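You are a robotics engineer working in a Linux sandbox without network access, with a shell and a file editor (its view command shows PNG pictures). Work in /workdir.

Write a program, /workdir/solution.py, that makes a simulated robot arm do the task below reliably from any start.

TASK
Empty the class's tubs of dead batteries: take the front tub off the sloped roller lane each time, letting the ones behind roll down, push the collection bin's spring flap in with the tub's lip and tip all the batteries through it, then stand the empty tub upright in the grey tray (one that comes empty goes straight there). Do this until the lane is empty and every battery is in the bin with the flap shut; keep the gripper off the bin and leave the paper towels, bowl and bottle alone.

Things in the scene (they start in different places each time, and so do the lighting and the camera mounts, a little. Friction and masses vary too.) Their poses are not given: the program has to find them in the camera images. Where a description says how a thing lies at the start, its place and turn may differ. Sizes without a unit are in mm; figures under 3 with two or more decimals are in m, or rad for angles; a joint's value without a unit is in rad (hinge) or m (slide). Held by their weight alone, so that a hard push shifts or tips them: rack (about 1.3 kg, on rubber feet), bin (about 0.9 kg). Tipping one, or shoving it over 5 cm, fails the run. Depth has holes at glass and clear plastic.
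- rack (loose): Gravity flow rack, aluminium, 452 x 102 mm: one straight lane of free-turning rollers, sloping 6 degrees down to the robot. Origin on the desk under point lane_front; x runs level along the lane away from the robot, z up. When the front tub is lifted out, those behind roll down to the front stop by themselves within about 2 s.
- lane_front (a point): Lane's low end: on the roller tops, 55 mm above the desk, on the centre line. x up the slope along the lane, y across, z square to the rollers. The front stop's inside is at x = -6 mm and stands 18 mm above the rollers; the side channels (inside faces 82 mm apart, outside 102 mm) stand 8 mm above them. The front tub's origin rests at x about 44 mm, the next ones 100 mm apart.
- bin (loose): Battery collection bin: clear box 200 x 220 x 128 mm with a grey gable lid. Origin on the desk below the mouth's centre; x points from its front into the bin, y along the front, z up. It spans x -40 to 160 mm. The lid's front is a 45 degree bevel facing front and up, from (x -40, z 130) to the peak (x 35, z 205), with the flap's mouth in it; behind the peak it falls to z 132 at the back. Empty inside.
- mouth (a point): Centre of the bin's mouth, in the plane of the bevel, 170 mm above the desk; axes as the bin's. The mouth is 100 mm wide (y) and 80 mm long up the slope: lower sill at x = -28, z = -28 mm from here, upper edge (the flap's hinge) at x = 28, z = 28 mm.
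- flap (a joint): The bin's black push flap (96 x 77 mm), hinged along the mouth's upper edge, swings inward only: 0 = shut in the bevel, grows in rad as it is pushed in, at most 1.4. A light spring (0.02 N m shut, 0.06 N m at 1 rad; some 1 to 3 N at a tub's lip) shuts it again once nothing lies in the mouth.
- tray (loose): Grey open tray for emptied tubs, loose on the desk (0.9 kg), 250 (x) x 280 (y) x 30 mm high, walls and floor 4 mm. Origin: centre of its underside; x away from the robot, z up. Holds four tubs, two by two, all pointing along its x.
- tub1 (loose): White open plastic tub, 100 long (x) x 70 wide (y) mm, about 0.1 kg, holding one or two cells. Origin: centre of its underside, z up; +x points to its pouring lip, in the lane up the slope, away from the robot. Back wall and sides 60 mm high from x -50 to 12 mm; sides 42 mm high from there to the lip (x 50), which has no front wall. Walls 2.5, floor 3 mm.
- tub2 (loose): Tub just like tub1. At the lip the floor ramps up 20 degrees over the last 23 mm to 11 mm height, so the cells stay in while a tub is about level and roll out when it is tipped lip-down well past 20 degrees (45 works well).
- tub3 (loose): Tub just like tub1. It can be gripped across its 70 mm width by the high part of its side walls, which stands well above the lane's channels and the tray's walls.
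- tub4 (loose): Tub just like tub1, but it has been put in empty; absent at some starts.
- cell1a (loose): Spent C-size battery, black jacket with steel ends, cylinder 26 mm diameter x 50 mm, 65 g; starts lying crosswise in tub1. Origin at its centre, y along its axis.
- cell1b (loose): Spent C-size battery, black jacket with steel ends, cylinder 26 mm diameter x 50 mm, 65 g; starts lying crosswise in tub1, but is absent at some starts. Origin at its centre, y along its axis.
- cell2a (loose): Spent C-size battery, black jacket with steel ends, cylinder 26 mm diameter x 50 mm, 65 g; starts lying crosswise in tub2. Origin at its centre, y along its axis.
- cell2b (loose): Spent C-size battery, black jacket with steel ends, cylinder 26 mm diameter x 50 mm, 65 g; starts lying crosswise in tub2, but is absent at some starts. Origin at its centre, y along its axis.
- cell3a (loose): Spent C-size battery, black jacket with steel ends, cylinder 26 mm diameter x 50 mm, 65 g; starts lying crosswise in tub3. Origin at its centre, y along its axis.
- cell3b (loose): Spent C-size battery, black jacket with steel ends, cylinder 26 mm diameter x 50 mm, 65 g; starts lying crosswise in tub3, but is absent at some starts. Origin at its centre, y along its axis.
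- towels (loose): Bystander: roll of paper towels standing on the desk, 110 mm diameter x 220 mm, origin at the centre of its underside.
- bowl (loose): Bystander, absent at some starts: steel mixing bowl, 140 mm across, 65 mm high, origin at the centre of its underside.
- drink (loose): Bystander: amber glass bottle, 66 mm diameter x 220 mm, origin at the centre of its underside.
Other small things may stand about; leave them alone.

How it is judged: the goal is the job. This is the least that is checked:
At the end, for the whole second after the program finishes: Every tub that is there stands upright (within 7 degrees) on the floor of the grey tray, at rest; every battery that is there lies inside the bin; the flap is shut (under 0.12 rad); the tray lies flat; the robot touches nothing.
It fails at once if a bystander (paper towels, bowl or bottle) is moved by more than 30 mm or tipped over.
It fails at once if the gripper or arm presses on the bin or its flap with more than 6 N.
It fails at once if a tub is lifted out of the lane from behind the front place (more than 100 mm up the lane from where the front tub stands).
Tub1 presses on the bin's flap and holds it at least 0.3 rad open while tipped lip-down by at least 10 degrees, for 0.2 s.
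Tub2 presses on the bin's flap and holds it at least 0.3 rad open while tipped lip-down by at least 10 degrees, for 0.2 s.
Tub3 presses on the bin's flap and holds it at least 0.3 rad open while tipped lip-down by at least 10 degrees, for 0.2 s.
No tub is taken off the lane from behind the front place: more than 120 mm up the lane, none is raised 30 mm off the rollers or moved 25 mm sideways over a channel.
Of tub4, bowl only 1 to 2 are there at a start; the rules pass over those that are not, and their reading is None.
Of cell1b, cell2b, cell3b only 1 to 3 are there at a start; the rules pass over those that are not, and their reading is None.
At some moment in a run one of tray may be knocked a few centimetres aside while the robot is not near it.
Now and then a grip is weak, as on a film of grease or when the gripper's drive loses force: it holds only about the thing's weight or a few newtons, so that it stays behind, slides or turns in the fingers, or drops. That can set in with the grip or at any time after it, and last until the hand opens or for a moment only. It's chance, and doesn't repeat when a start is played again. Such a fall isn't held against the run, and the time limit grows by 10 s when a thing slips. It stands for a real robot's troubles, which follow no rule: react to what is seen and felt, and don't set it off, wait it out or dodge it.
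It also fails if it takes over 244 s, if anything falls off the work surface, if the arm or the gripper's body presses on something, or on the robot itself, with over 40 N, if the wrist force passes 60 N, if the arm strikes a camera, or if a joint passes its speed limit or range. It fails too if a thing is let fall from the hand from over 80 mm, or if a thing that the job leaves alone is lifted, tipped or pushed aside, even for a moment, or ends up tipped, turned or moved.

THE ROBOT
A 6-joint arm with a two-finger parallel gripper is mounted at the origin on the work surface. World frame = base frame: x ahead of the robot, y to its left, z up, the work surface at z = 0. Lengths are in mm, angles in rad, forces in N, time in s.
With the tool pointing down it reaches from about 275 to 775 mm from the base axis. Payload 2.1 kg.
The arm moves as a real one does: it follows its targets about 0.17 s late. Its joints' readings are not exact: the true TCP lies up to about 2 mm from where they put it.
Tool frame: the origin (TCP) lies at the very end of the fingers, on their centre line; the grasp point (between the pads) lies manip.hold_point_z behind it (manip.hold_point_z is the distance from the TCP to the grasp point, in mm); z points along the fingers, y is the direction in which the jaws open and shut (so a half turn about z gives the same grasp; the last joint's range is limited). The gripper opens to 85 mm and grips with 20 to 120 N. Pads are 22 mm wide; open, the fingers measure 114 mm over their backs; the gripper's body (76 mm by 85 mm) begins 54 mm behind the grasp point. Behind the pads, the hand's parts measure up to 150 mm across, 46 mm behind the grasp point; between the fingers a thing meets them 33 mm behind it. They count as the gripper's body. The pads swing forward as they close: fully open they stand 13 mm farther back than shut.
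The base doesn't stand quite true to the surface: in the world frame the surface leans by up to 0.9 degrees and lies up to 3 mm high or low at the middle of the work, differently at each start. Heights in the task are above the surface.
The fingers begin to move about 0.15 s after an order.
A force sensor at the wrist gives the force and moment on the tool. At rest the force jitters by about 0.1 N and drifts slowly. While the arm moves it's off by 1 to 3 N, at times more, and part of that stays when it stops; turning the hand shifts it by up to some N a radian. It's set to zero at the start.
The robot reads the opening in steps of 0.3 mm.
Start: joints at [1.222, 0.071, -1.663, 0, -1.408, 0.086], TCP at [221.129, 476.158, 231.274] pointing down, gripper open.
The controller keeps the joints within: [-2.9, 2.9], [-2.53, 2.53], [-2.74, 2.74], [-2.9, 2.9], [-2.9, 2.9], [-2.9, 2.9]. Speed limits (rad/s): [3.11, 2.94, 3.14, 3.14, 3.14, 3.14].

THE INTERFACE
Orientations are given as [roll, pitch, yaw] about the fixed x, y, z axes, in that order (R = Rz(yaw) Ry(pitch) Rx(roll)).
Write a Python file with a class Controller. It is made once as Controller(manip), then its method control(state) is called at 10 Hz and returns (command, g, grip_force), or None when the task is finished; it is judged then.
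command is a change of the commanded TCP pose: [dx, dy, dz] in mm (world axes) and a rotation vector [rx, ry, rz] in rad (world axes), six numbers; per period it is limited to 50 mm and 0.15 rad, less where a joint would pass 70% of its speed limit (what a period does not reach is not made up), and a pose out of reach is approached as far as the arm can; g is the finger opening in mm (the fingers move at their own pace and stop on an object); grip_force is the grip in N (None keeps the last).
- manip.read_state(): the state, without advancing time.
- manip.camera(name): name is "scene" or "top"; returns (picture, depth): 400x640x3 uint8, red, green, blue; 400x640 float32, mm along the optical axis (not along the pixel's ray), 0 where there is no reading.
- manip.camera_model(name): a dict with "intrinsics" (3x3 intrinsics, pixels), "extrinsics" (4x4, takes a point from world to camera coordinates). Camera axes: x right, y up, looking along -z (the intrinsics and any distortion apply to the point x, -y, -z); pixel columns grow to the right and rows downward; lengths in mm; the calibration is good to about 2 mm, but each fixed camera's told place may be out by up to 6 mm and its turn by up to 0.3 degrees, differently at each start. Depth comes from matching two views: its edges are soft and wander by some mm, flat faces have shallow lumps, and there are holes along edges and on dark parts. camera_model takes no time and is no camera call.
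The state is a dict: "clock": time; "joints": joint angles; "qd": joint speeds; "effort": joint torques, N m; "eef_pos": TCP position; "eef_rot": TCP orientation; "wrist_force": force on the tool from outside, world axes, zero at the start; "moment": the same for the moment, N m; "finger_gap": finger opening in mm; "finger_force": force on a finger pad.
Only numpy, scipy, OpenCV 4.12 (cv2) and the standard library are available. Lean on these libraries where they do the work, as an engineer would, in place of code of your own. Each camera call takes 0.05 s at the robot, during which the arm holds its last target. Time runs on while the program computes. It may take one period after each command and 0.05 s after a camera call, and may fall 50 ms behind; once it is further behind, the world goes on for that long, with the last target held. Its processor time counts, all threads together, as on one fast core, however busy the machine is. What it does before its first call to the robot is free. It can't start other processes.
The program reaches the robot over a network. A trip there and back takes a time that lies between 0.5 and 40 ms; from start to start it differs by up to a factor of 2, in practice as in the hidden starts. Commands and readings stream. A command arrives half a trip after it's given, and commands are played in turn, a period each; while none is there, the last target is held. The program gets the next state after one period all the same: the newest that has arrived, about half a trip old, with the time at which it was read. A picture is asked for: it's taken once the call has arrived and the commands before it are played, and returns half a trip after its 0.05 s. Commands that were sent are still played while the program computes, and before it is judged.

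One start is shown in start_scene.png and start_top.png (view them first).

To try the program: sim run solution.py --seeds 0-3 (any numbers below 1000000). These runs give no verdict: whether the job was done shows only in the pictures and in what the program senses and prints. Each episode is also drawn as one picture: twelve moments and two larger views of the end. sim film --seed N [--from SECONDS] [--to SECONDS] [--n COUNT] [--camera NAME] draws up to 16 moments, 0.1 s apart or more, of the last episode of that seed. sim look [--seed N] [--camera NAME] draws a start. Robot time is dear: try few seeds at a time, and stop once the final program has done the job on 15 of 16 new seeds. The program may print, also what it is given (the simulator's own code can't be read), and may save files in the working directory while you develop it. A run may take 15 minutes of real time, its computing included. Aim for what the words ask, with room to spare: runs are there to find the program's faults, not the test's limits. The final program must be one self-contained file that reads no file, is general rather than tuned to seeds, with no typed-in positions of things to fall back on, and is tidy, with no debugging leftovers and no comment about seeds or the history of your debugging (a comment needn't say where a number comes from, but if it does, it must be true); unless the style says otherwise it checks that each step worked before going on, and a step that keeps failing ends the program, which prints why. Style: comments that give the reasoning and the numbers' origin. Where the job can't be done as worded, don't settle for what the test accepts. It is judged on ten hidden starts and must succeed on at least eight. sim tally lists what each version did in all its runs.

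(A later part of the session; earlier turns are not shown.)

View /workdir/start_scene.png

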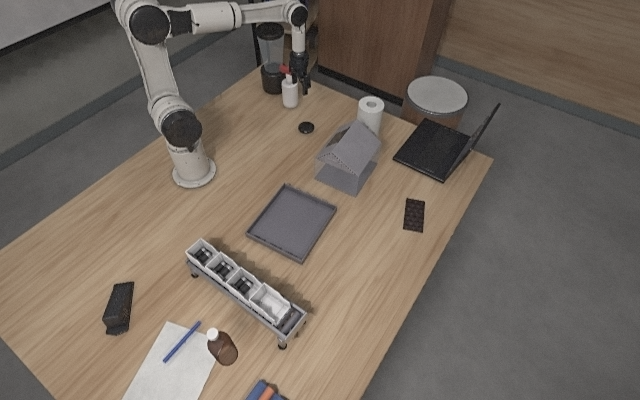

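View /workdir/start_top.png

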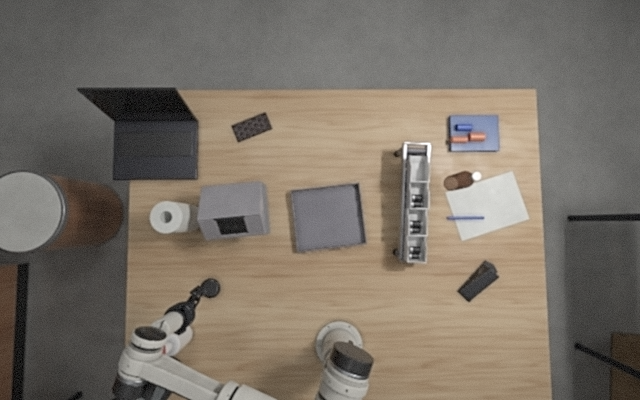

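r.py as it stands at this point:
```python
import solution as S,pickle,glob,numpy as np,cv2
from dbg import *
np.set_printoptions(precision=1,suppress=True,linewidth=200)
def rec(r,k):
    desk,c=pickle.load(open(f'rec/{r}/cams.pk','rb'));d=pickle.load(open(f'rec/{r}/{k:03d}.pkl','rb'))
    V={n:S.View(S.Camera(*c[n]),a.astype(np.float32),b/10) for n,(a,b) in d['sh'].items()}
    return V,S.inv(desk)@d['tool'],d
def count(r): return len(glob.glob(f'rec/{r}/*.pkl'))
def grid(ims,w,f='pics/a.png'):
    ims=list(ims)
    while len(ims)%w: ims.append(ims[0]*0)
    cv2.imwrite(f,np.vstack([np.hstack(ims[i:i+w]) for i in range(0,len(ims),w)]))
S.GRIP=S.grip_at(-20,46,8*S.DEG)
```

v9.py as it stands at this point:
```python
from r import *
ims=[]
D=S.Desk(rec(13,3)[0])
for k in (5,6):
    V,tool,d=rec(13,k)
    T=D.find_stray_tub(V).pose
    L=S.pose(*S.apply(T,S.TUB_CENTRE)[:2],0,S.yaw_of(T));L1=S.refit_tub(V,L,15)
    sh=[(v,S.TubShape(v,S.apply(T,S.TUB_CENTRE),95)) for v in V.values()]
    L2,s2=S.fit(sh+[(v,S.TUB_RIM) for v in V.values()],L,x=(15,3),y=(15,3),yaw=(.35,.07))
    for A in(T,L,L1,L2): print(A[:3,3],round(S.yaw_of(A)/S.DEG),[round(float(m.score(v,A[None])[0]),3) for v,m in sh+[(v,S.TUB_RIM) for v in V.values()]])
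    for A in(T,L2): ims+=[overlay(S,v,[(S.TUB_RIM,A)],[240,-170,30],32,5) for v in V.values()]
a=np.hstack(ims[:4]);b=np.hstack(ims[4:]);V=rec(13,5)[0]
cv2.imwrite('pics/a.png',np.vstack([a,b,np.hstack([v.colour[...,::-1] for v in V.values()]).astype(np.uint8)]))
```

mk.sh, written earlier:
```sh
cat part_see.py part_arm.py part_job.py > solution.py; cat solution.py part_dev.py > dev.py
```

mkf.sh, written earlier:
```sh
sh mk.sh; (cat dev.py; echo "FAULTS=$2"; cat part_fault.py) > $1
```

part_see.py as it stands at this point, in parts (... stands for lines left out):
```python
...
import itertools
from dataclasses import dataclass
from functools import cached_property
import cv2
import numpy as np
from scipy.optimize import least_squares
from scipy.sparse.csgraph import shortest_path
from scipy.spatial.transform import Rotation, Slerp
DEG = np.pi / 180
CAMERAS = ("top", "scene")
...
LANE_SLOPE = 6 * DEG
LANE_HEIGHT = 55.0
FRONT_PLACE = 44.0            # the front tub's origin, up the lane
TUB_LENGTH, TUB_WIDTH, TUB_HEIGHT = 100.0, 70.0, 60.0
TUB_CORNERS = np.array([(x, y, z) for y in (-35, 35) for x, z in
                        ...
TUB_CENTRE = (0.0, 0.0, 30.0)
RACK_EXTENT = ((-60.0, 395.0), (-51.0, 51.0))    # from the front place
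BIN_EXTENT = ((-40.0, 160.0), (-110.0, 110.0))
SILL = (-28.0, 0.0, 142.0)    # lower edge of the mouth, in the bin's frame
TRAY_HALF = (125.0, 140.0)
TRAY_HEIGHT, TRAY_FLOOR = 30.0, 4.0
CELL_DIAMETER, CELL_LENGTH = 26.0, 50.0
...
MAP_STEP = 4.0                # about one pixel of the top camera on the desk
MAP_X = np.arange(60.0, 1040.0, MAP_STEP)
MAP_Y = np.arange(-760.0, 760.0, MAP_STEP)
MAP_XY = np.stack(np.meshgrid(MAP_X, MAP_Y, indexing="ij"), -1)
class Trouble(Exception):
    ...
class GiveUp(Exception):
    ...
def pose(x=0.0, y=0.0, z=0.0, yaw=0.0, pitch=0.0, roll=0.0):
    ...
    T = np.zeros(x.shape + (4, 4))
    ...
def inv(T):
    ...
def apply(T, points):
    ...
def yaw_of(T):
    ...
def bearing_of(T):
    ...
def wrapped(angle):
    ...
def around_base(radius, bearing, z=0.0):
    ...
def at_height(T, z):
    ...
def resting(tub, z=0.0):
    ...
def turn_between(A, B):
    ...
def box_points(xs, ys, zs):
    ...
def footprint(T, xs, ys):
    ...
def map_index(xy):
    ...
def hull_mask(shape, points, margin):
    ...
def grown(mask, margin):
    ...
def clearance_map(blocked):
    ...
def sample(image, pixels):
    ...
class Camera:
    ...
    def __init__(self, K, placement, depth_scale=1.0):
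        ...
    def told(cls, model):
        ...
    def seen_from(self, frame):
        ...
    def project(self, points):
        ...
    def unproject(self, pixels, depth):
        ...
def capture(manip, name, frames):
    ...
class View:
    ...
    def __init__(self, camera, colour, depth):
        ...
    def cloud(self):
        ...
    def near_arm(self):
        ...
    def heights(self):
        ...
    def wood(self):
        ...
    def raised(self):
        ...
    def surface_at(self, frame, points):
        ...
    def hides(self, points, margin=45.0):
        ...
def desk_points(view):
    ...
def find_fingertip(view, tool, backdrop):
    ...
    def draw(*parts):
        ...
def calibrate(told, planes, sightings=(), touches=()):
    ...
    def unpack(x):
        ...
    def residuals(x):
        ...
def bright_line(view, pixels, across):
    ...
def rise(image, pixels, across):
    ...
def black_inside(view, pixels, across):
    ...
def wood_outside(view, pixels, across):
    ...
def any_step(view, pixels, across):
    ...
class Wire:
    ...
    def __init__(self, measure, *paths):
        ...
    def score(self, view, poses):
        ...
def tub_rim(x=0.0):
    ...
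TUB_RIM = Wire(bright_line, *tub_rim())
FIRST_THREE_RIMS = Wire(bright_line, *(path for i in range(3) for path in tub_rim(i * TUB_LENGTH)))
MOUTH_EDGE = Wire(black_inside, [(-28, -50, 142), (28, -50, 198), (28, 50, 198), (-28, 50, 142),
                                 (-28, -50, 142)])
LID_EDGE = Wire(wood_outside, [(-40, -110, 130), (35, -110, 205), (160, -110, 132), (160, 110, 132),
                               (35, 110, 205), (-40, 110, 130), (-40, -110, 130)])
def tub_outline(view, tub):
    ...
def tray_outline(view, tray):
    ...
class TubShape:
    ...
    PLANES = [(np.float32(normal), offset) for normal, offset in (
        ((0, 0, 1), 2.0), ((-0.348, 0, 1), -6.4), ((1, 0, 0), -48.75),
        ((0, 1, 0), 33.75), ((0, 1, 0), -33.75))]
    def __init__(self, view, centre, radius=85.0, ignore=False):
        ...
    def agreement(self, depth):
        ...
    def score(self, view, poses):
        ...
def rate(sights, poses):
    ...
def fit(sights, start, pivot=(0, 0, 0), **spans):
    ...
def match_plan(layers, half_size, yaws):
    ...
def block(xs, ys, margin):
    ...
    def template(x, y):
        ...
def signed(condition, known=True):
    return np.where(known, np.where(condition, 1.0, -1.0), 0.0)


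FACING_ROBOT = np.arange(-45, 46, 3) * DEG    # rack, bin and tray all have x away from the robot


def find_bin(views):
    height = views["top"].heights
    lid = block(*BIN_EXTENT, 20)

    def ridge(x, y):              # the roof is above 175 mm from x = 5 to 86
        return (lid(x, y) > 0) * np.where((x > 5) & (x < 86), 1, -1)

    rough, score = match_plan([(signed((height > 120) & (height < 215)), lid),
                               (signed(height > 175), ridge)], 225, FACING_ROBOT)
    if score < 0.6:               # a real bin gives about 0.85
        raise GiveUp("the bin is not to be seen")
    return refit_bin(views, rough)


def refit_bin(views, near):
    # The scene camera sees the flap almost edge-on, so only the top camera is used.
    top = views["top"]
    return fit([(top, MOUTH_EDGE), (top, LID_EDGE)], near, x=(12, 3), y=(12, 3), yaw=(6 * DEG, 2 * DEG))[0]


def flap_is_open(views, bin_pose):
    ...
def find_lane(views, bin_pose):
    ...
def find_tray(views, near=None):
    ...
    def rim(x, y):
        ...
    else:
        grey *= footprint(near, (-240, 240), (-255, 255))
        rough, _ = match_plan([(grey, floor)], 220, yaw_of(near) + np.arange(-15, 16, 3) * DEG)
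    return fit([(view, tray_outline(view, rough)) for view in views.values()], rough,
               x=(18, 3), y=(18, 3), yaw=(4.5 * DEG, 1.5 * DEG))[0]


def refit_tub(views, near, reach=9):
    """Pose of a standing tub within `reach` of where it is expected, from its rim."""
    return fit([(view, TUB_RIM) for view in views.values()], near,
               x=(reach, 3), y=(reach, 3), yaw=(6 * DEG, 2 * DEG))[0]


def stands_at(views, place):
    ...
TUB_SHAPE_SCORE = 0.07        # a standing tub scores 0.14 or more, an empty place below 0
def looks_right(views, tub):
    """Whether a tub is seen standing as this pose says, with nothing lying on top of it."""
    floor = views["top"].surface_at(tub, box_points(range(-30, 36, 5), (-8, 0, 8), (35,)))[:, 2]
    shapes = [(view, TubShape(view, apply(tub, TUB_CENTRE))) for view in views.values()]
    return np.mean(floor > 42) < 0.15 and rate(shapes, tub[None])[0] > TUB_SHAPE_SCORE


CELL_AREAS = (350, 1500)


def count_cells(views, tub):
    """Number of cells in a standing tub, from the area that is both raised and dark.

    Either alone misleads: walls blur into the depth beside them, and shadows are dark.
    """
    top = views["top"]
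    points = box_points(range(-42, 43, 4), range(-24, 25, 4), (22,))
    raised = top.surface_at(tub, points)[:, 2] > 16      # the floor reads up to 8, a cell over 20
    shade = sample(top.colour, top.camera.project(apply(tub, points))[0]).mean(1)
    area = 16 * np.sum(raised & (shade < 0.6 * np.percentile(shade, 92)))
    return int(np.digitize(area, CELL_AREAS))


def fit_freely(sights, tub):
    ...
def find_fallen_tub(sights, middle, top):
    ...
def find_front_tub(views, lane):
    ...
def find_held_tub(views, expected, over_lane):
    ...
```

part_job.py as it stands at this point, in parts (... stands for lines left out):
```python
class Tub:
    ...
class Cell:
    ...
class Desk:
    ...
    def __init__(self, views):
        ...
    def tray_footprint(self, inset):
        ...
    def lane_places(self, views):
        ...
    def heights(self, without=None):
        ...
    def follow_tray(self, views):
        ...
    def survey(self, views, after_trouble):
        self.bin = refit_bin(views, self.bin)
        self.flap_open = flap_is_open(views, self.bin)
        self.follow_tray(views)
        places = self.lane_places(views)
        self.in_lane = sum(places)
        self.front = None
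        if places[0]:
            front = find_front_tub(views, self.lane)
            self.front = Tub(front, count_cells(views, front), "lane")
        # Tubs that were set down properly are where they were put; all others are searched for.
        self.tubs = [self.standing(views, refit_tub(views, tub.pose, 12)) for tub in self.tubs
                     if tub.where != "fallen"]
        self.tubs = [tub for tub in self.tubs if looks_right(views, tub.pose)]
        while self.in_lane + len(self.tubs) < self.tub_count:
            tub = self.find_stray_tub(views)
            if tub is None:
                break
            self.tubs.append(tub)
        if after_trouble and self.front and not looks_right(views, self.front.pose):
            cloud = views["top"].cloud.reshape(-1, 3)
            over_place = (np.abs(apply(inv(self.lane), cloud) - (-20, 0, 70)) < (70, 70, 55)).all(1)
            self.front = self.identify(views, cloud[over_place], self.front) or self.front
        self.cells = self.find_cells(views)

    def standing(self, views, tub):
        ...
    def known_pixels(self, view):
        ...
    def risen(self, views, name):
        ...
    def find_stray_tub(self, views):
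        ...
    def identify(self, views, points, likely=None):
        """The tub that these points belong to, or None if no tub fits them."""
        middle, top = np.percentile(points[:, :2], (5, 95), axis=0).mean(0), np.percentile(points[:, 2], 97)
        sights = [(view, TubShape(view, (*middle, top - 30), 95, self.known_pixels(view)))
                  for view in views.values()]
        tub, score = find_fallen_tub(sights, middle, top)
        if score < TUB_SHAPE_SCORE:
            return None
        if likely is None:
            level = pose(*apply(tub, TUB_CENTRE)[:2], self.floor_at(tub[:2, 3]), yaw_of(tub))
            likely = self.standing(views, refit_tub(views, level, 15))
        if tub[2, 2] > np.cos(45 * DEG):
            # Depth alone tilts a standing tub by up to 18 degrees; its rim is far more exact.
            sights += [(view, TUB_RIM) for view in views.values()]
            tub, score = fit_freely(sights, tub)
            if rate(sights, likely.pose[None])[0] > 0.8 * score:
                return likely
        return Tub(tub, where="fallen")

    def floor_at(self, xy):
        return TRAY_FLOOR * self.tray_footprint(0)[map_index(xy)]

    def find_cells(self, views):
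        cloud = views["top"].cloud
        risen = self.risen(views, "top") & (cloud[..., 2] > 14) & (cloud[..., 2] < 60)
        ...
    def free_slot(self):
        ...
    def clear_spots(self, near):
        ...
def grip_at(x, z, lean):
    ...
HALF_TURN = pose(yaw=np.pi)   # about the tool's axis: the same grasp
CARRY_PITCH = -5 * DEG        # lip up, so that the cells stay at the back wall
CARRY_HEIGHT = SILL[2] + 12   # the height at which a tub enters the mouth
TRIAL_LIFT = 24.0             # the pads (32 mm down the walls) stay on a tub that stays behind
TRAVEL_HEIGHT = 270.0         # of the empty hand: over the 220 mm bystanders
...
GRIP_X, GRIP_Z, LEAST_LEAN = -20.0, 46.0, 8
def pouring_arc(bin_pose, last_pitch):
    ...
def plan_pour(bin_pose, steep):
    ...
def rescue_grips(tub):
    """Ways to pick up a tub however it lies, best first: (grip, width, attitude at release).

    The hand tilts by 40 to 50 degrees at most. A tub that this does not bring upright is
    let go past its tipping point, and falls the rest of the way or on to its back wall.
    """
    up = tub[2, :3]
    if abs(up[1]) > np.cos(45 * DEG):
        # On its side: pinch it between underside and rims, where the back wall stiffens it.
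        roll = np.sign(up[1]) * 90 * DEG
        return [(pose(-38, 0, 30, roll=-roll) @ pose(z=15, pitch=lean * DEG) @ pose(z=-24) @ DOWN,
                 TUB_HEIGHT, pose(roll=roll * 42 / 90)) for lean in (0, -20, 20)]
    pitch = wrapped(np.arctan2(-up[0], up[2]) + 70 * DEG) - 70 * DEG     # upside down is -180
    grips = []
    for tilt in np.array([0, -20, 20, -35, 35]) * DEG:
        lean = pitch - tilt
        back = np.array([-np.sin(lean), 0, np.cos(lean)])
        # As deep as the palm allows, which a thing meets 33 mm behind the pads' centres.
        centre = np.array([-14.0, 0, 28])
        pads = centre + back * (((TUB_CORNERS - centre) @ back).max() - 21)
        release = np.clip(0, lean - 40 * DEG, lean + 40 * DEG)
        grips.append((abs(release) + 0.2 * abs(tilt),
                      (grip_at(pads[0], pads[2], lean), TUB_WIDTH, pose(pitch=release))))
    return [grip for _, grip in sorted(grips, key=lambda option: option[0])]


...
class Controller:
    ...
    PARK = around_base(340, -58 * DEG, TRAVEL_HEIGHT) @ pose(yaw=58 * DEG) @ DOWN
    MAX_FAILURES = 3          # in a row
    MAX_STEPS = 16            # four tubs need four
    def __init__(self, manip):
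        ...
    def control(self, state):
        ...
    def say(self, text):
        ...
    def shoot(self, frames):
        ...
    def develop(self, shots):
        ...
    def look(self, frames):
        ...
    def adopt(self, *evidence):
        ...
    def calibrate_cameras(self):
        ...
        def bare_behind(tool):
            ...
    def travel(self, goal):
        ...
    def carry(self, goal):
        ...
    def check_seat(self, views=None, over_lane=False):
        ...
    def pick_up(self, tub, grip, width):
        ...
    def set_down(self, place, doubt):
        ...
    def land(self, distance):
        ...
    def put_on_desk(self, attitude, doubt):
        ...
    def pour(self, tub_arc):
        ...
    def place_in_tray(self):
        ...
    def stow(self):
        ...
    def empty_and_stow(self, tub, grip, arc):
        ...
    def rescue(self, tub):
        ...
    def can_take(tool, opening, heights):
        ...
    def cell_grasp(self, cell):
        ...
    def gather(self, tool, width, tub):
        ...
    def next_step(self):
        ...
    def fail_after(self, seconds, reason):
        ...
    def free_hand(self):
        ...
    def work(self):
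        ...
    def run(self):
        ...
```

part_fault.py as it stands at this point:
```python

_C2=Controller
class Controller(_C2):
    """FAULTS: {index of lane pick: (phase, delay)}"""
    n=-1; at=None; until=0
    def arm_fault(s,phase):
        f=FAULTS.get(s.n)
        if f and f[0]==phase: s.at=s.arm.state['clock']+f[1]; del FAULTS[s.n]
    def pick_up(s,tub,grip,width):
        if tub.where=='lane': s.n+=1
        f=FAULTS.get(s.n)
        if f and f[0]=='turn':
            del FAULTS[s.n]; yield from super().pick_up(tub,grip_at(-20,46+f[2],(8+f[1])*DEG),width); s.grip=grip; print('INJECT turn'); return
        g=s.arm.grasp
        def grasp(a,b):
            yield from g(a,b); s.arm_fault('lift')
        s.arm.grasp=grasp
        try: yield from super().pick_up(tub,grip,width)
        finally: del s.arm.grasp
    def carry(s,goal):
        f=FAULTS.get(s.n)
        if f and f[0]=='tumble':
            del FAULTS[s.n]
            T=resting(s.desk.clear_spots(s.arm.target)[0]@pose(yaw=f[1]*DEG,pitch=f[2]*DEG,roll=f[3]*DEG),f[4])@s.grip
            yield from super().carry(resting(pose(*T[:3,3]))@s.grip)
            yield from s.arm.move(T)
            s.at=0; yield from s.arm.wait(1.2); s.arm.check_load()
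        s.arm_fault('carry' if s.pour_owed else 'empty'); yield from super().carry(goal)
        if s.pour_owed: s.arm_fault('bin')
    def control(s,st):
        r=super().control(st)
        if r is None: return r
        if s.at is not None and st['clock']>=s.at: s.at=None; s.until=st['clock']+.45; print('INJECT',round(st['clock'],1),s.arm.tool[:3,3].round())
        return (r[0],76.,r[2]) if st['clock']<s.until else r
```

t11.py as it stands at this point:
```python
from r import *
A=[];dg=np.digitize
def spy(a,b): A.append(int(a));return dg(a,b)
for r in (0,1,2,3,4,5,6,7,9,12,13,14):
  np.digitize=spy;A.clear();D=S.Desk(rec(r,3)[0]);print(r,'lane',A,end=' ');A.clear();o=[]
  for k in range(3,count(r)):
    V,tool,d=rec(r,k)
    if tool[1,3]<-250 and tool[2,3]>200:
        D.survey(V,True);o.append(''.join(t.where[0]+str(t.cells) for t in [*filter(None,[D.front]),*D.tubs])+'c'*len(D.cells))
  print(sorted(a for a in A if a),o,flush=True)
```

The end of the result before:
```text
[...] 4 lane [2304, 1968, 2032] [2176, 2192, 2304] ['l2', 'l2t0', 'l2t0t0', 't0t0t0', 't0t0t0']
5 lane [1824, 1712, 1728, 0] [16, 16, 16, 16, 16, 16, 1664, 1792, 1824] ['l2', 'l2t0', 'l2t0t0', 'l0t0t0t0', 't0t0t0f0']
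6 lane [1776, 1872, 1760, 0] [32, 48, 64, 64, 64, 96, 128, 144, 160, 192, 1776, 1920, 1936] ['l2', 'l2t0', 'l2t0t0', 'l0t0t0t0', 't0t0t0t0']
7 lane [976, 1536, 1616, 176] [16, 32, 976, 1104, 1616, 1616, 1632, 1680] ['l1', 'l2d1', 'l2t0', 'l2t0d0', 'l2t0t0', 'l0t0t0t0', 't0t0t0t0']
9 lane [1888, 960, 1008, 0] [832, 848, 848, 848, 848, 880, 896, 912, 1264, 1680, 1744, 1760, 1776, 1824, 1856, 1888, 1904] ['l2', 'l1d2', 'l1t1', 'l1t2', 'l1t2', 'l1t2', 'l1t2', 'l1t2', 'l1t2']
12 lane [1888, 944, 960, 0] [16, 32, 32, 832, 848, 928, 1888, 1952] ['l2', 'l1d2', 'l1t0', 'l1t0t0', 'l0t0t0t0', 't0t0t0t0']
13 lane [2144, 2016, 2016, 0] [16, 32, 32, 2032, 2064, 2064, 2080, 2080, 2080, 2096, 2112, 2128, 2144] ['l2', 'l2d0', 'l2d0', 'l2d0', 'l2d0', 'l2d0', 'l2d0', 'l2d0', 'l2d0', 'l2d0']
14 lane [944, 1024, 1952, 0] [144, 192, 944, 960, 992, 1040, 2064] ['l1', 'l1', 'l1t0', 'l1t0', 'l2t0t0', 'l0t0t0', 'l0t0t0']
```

```bash
cd /workdir; python3 - <<'E'
def rep(s,a,b):
    assert s.count(a)==1,(a,s.count(a)); return s.replace(a,b)
s=open('part_see.py').read()
s=rep(s,"CELL_AREAS = (350, 1500)\n\n\n","")
s=rep(s,"    return int(np.digitize(area, CELL_AREAS))","    # Seen in practice: none up to 200 mm2, one 830 to 1140, two from 1530.\n    return int(np.digitize(area, (450, 1350)))")
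s=rep(s,"def refit_tub(views, near, reach=9):","def refit_tub(views, near, reach=9, turn=6):")
s=rep(s,"x=(reach, 3), y=(reach, 3), yaw=(6 * DEG, 2 * DEG))[0]","x=(reach, 3), y=(reach, 3), yaw=(turn * DEG, 2 * DEG))[0]")
s=rep(s,"within `reach` of where","within `reach` mm and `turn` degrees of where").replace('''"""Pose of a standing tub within `reach` mm and `turn` degrees of where it is expected, from its rim."""''','''"""Pose of a standing tub within `reach` mm and `turn` degrees of `near`, from its rim."""''')
open('part_see.py','w').write(s)
s=open('part_job.py').read()
a=s.index("        if likely is None:");b=s.index("    def floor_at")
s=s[:a]+'''        if tub[2, 2] < np.cos(45 * DEG):
            return Tub(tub, where="fallen")
        if likely is None:
            level = pose(*apply(tub, TUB_CENTRE)[:2], self.floor_at(tub[:2, 3]), yaw_of(tub))
            likely = self.standing(views, refit_tub(views, level, 15, 16))
        # Depth alone tilts a standing tub by up to 18 degrees; its rim is far more exact.
        sights += [(view, TUB_RIM) for view in views.values()]
        tub, score = fit_freely(sights, tub)
        stands = tub[2, 2] > np.cos(8 * DEG) and abs(tub[2, 3] - likely.pose[2, 3]) < 8
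        if stands or rate(sights, likely.pose[None])[0] > 0.8 * score:
            return likely
        return Tub(tub, where="fallen")

'''+s[b:]
open('part_job.py','w').write(s)
s=open('part_fault.py').read()
s=s.replace("if f and f[0]=='tumble':","if f and f[0]=='tumble' and s.pour_owed==f[5]:")
open('part_fault.py','w').write(s)
E
sh mk.sh; sed -i 's/for r in (0,1,2,3,4,5,6,7,9,12,13,14)/for r in (0,5,6)/' t11.py; python3 t11.py
sh mkf.sh fa.py "{0:('tumble',0,0,55,15,False),1:('tumble',90,-72,0,8,False)}"; sh mkf.sh fb.py "{0:('tumble',0,27,0,6,True)}"; sh mkf.sh fc.py "{0:('carry',.8),2:('empty',1.5)}"
(sim run fa.py --seeds 12-12 > oa.txt 2>&1 &  sim run fb.py --seeds 11-11 > ob.txt 2>&1 & sim run fc.py --seeds 13-13 > oc.txt 2>&1; wait); cat oa.txt ob.txt oc.txt
```

```text
0 lane [1104, 832, 1840, 0] [16, 32, 48, 80, 1104, 1136, 2032] ['l1', 'l1t0', 'l2t0f0', 'l0t0f0t0', 't0t0t0t0']
5 lane [1824, 1712, 1728, 0] [16, 16, 16, 16, 16, 16, 1664, 1792, 1824] ['l2', 'l2t0', 'l2t0t0', 'l0t0t0t0', 't0t0t0f0']
6 lane [1776, 1872, 1760, 0] [32, 48, 64, 64, 64, 96, 128, 144, 160, 192, 1776, 1920, 1936] ['l2', 'l2t0', 'l2t0t0', 'l0t0t0t0', 't0t0t0t0']
seed 12: ran (192.86 s, 10.97 s of it while the program computed)
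  peaks (forces smoothed over 0.04 s; joint_speed as a share of its limit): {'wrist_N': 23.36, 'joint_speed': 0.7}
  printed:
    /workdir/rec/16
       survey 4 lane tray [454, 116, 0, 0] [] [] 
      17.4 s  taking a tub from the lane; cells in it: 2
    INJECT 38.9 [324. 360.  56.]
       held 0.78 [-5, 0, -10, 0, 5]
      42.9 s  the tub has shifted in the fingers
       survey 3 lane tray [454, 116, 0, 0] [('desk', 0, [217, 248, 0, 90, 0])] [] 
      55.2 s  taking a tub from the desk; cells in it: 0
       survey 3 lane tray [454, 116, 0, 0] [('tray', 0, [65, 57, 4, 1, 0])] [] 
      79.2 s  taking a tub from the lane; cells in it: 1
    INJECT 102.1 [340. 368.  46.]
       held 0.82 [24, 0, 26, 0, 40]
     107.4 s  the tub has shifted in the fingers
       survey 2 lane tray [454, 115, 0, 0] [('tray', 0, [65, 58, 4, 1, 0]), ('fallen', 0, [648, 339, 156, 100, 154])] [[478, -162, 0, 165, 0], [483, -99, 0, 158, 0]] FLAP
     119.6 s  rescuing a tub that lies awkwardly
     119.6 s  the hand cannot get at a fallen tub
       survey 2 lane tray [454, 115, 0, 0] [('tray', 0, [65, 58, 4, 1, 0]), ('desk', 0, [506, -134, 0, -17, 0])] [] 
     122.3 s  taking a tub from the desk; cells in it: 0
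       survey 2 lane tray [454, 115, 0, 0] [('tray', 0, [65, 58, 4, 1, 0]), ('tray', 0, [62, -58, 4, 0, 0])] [] 
     144.7 s  taking a tub from the lane; cells in it: 1
       survey 1 lane tray [454, 115, 0, 1] [('tray', 0, [66, 58, 4, 0, 0]), ('tray', 0, [61, -58, 4, -1, 0]), ('tray', 0, [-61, 58, 4, 0, 0])] [] 
     173.2 s  taking a tub from the lane; cells in it: 0
       survey 0 None tray [454, 115, 0, 1] [('tray', 0, [66, 58, 4, 1, 0]), ('tray', 0, [62, -58, 4, -1, 0]), ('tray', 0, [-61, 58, 4, 0, 0]), ('tray', 0, [-61, -59, 4, 1, 0])] [] 
     190.7 s  done: 4 cells in the bin, 4 tubs in the tray
    ratios [0.98, 1.0, 1.01, 0.78, 1.0, 0.98, 1.01, 0.99, 0.82, 0.99, 0.99, 0.99, 1.01, 1.01, 1.04, 1.0] q3min -2.59
seed 12 drawn, picture: /workdir/pics/film_30_12.png
1 run
seed 11: ran (159.62 s, 7.64 s of it while the program computed)
  peaks (forces smoothed over 0.04 s; joint_speed as a share of its limit): {'wrist_N': 34.2, 'joint_speed': 0.7}
  printed:
    /workdir/rec/15
       survey 4 lane tray [428, 203, 0, 0] [] [] 
      19.8 s  taking a tub from the lane; cells in it: 1
    INJECT 29.5 [ 299. -172.   55.]
      30.7 s  the load slipped out of the fingers
       survey 3 lane tray [413, 236, 0, 0] [('desk', 0, [295, -194, 0, -27, 0])] [] 
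      33.6 s  taking a tub from the desk; cells in it: 0
       survey 3 lane tray [412, 236, 0, 0] [('tray', 0, [61, 59, 4, 3, 0])] [] 
      65.6 s  taking a tub from the lane; cells in it: 1
       survey 2 lane tray [412, 236, 0, 0] [('tray', 0, [61, 59, 4, 2, 0]), ('tray', 0, [63, -56, 4, 2, 0])] [] 
      92.4 s  taking a tub from the lane; cells in it: 2
       survey 1 lane tray [412, 236, 0, 1] [('tray', 0, [62, 58, 4, 1, 0]), ('tray', 0, [64, -57, 4, 2, 0]), ('tray', 0, [-60, 59, 4, 1, 0])] [] 
     120.1 s  taking a tub from the lane; cells in it: 0
       held 0.53 [2, 0, -21, 0, 2]
     125.6 s  the tub has shifted in the fingers
       survey 1 lane tray [411, 237, 0, 1] [('tray', 0, [62, 58, 4, 1, 0]), ('tray', 0, [64, -58, 4, 1, 0]), ('tray', 0, [-60, 59, 4, 1, 0])] [] 
     135.7 s  taking a tub from the lane; cells in it: 0
       survey 0 None tray [411, 237, 0, 1] [('tray', 0, [63, 58, 4, 1, 0]), ('tray', 0, [64, -58, 4, 1, 0]), ('tray', 0, [-59, 58, 4, 1, 0]), ('tray', 0, [-60, -60, 4, 0, 0])] [] 
     157.6 s  giving up: the tubs are stowed, but a spilt cell is nowhere to be seen
    ratios [1.02, 1.0, 1.01, 0.99, 1.19, 0.95, 0.98, 0.99, 1.02, 0.97, 0.98, 1.0, 0.53, 1.11, 1.0] q3min -2.55
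seed 11 drawn, picture: /workdir/pics/film_32_11.png
1 run
seed 13: ran (41.06 s, 3.38 s of it while the program computed)
  peaks (forces smoothed over 0.04 s; joint_speed as a share of its limit): {'wrist_N': 20.96, 'joint_speed': 0.7}
  printed:
    /workdir/rec/17
       survey 4 lane tray [438, 36, 0, 4] [] [] 
      18.5 s  taking a tub from the lane; cells in it: 2
    INJECT 25.7 [ 368. -328.  150.]
      26.5 s  the load slipped out of the fingers
       survey 3 lane tray [438, 37, 0, 4] [('fallen', 0, [400, -218, 43, -8, 98])] [[447, -136, 0, -150, 0]] 
      29.2 s  rescuing a tub that lies awkwardly
      39.7 s  giving up: there is no room to set the tub down
    ratios [0.96] q3min -2.5
seed 13 drawn, picture: /workdir/pics/film_31_13.png
1 run
```

```bash
cd /workdir; cat > v9.py <<'E'
from r import *
ims=[]
def surveys(r): return [k for k in range(count(r)) if (lambda t:t[1,3]<-250 and t[2,3]>200)(rec(r,k)[1])]
for r,i in((16,3),(15,1),(17,1)):
    k=surveys(r)[i];V=rec(r,k)[0];print(r,k)
    ims.append(np.hstack([cv2.resize(V['top'].colour[60:360,100:580,::-1],None,fx=2,fy=2,interpolation=cv2.INTER_CUBIC),cv2.resize(V['scene'].colour[80:380,60:540,::-1],None,fx=2,fy=2,interpolation=cv2.INTER_CUBIC)]).clip(0,255).astype(np.uint8))
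grid(ims,1)
E
python3 v9.py
```

View /workdir/pics/a.png

```text
16 15
15 5
17 5
```

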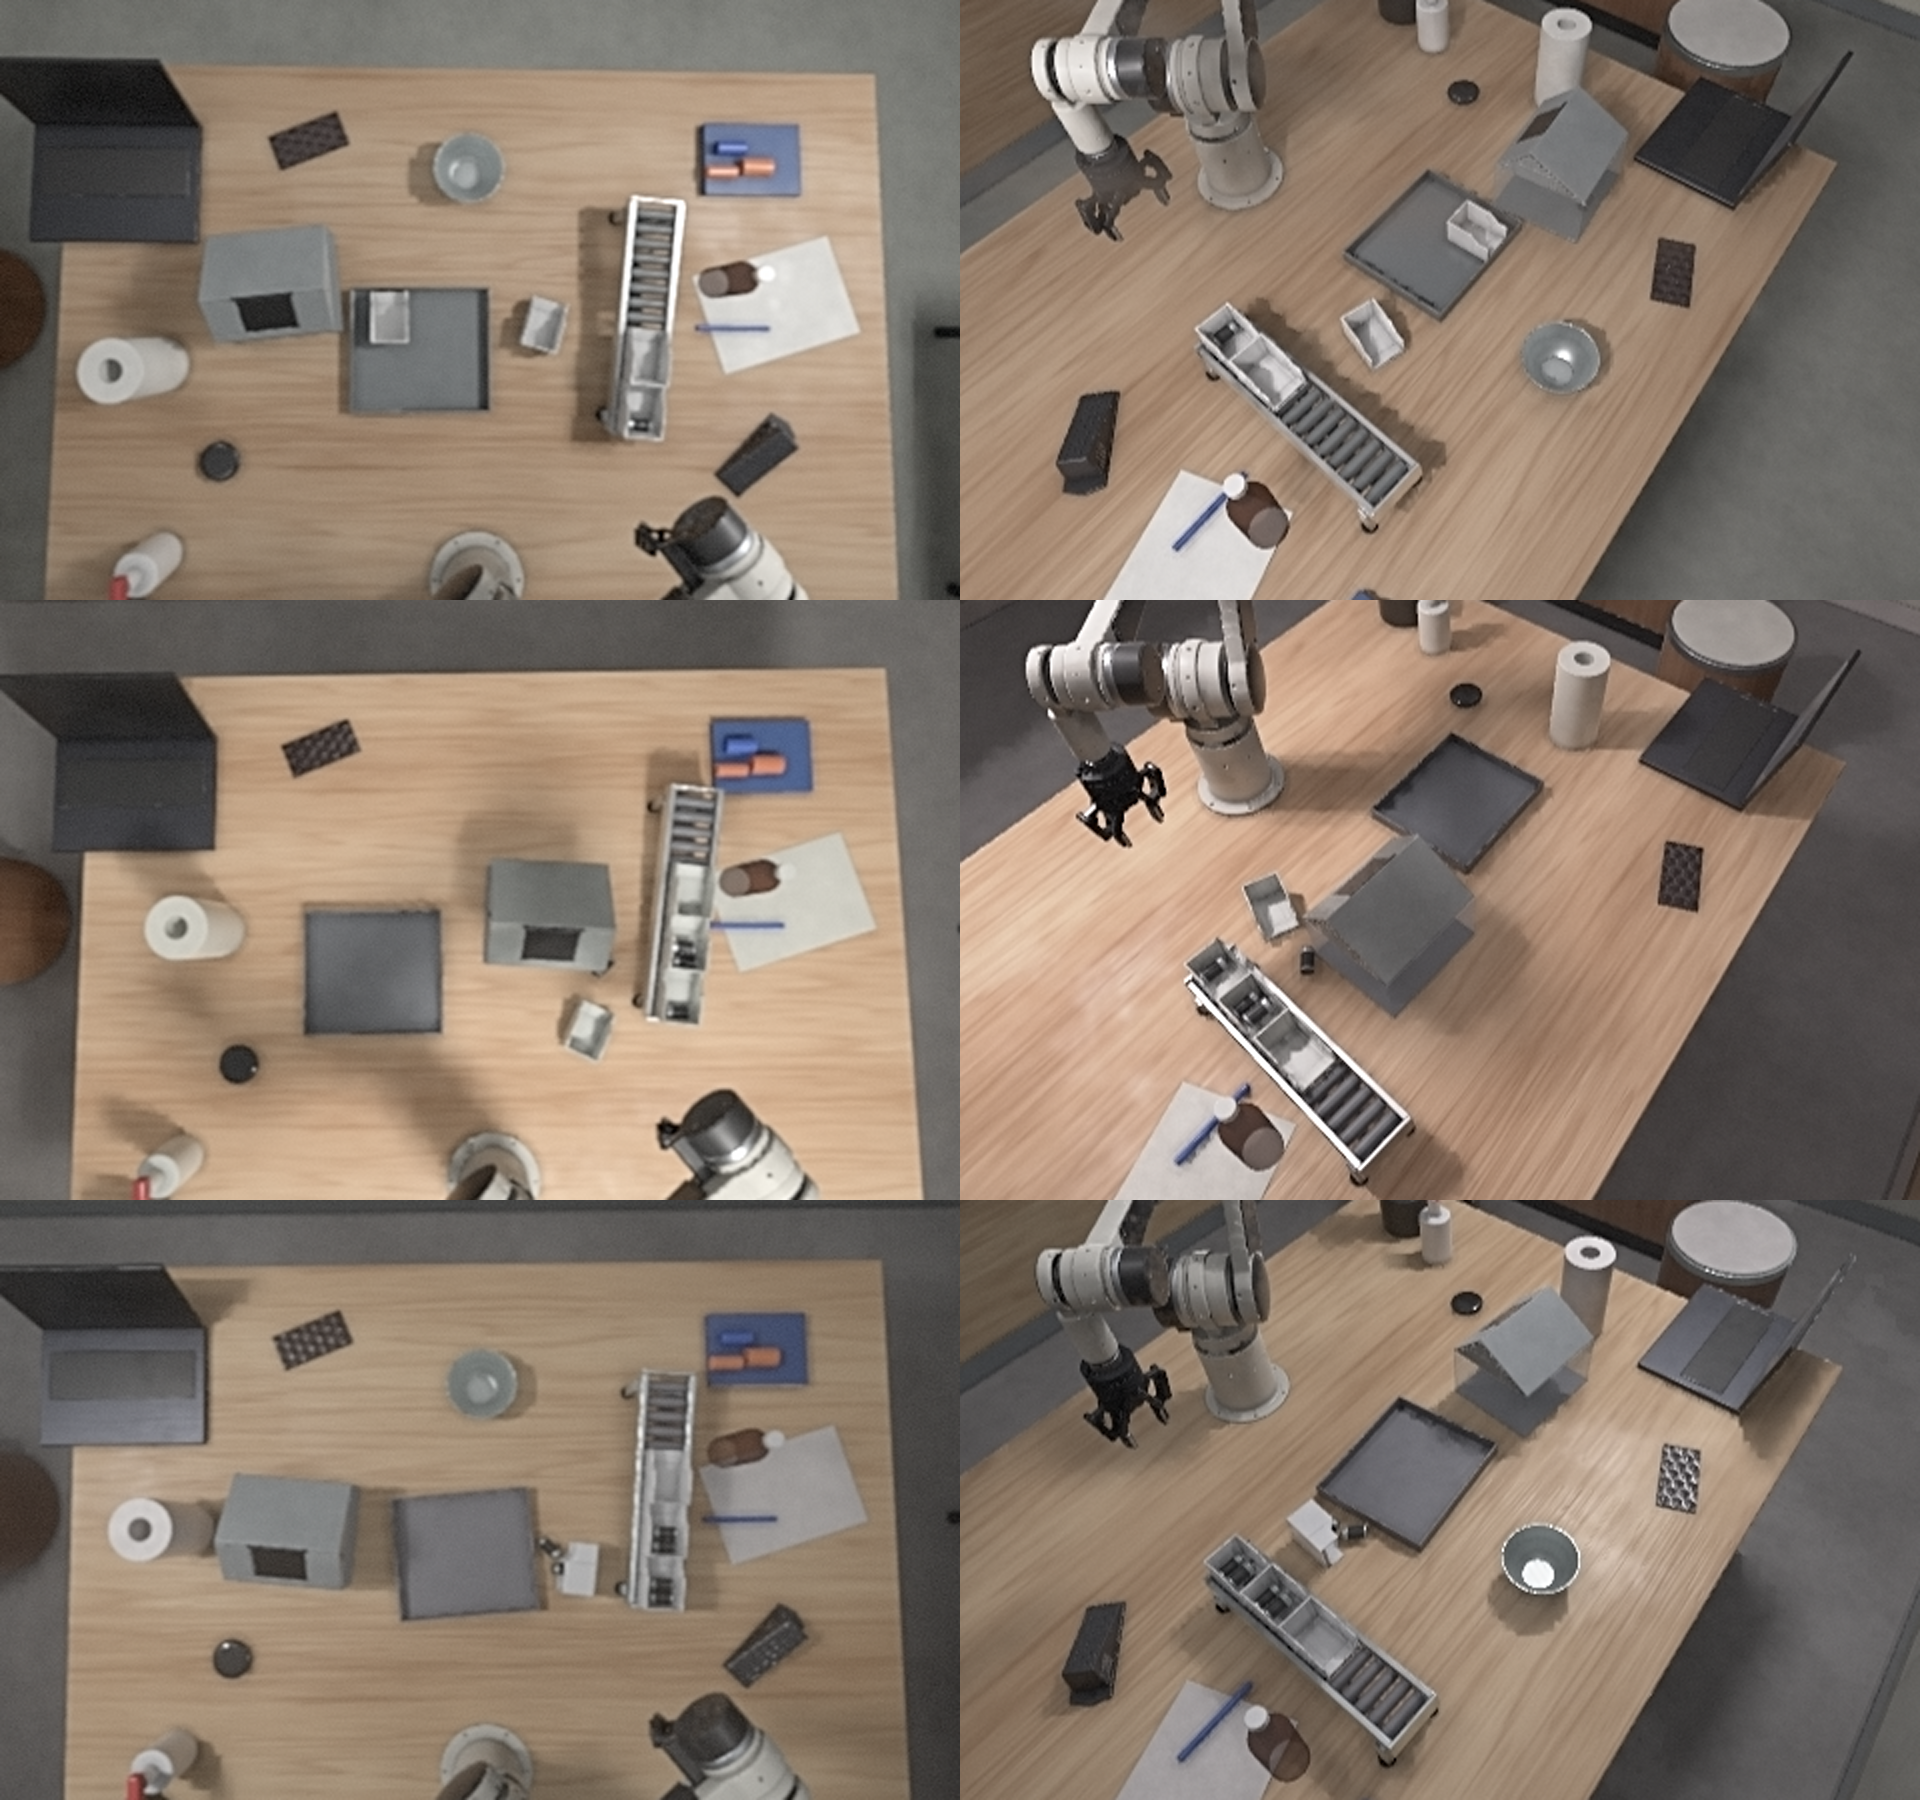

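```bash
cd /workdir; python3 - <<'E'
def rep(s,a,b):
    assert s.count(a)==1,(a,s.count(a)); return s.replace(a,b)
s=open('part_see.py').read()
s=rep(s,'''    return refit_bin(views, rough)


def refit_bin(views, near):
''','')
s=rep(s,"(top, LID_EDGE)], near, x=(12, 3), y=(12, 3), yaw=(6 * DEG, 2 * DEG))[0]","(top, LID_EDGE)], rough,\n               x=(12, 3), y=(12, 3), yaw=(6 * DEG, 2 * DEG))[0]")
open('part_see.py','w').write(s)
s=open('part_job.py').read()
s=rep(s,"refit_bin(views, self.bin)","find_bin(views)")
s=rep(s,"pose(z=15, pitch=lean * DEG)","pose(z=18, pitch=lean * DEG)")
s=rep(s,"pose(roll=roll * 42 / 90)","pose(roll=np.sign(roll) * 49 * DEG)")
s=rep(s,"where the back wall stiffens it.\n","where the back wall stiffens it.\n        # It balances at about 60 degrees of roll; much under 49 a finger would meet the desk.\n")
open('part_job.py','w').write(s)
s=open('part_fault.py').read()
s=s.replace("s.at=0; yield from s.arm.wait(1.2); s.arm.check_load()","yield from s.arm.fingers(85); s.grip=None; raise Trouble('INJECT tumble')")
open('part_fault.py','w').write(s)
E
sh mk.sh; cat > t12.py <<'E'
from r import *
D=S.Desk(rec(17,3)[0]);V=rec(17,5)[0];D.survey(V,True);t=D.tubs[0];print(t.pose,[c.pose[:2,3] for c in D.cells])
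h=D.heights(t);D.tubs=[];h2=D.heights()
for name,T in(('side',t.pose),('back',S.resting(S.pose(330,-170,0,.3,-np.pi/2))),('back2',S.resting(S.pose(330,-170,0,2.9,-np.pi/2))),('upside',S.resting(S.pose(330,-170,0,.3,np.pi))),('about',S.pose(330,-170,0,2.7))):
  for g,w,att in S.rescue_grips(T):
    for flip in(np.eye(4),S.HALF_TURN):
      if S.Controller.can_take(T@g@flip,85,h):
        ok=[(sp[:2,3].round().tolist(),y) for sp in D.clear_spots(T)[:30] for y in(0,45,-45,90,-90,135,-135,180) if (lambda tool:S.reachable(tool) and S.hand_clearance(tool,85,h2)>8)(S.resting(sp@S.pose(yaw=y*S.DEG)@att@S.inv(S.pose(*S.TUB_CENTRE)))@g@flip)]
        print(name,round(S.lean_of(g)/S.DEG),round(np.degrees(np.arccos(att[2,2]))),len(ok),ok[:2])
E
python3 t12.py
```

```text
[[   1.    -0.1    0.1  401.1]
 [  -0.1   -0.1    1.  -218.7]
 [  -0.    -1.    -0.1   44. ]
 [   0.     0.     0.     1. ]] [array([ 447.5, -135.9])]
side 0 49 62 [([193.0, 230.0], 0), ([193.0, 230.0], 45)]
side 90 49 81 [([193.0, 230.0], 45), ([193.0, 230.0], 90)]
side -90 49 95 [([193.0, 230.0], 0), ([193.0, 230.0], 45)]
back -55 15 148 [([193.0, 230.0], 0), ([193.0, 230.0], 45)]
back -55 15 128 [([193.0, 230.0], 45), ([193.0, 230.0], -45)]
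back -70 30 143 [([193.0, 230.0], 0), ([193.0, 230.0], 45)]
back -70 30 125 [([193.0, 230.0], 45), ([193.0, 230.0], -45)]
back -90 50 148 [([193.0, 230.0], 0), ([193.0, 230.0], 45)]
back -90 50 128 [([193.0, 230.0], 45), ([193.0, 230.0], -45)]
back -110 70 144 [([193.0, 230.0], 0), ([193.0, 230.0], 45)]
back -110 70 126 [([193.0, 230.0], 45), ([193.0, 230.0], -45)]
back -125 85 139 [([193.0, 230.0], 0), ([193.0, 230.0], 45)]
back -125 85 123 [([193.0, 230.0], 45), ([193.0, 230.0], -45)]
back2 -55 15 128 [([193.0, 230.0], 45), ([193.0, 230.0], -45)]
back2 -70 30 125 [([193.0, 230.0], 45), ([193.0, 230.0], -45)]
back2 -90 50 128 [([193.0, 230.0], 45), ([193.0, 230.0], -45)]
back2 -110 70 126 [([193.0, 230.0], 45), ([193.0, 230.0], -45)]
upside -145 105 139 [([193.0, 230.0], 0), ([193.0, 230.0], 45)]
upside -145 105 123 [([193.0, 230.0], 45), ([193.0, 230.0], -45)]
upside -160 120 140 [([193.0, 230.0], 0), ([193.0, 230.0], 45)]
upside -160 120 123 [([193.0, 230.0], 45), ([193.0, 230.0], -45)]
upside 145 175 140 [([193.0, 230.0], 0), ([193.0, 230.0], 45)]
upside 145 175 123 [([193.0, 230.0], 45), ([193.0, 230.0], -45)]
about 0 0 208 [([193.0, 230.0], 45), ([193.0, 230.0], -45)]
about 20 0 174 [([193.0, 230.0], 90), ([193.0, 230.0], -90)]
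about -20 0 184 [([193.0, 230.0], 45), ([193.0, 230.0], -45)]
about 35 0 141 [([193.0, 230.0], 90), ([193.0, 230.0], -90)]
```

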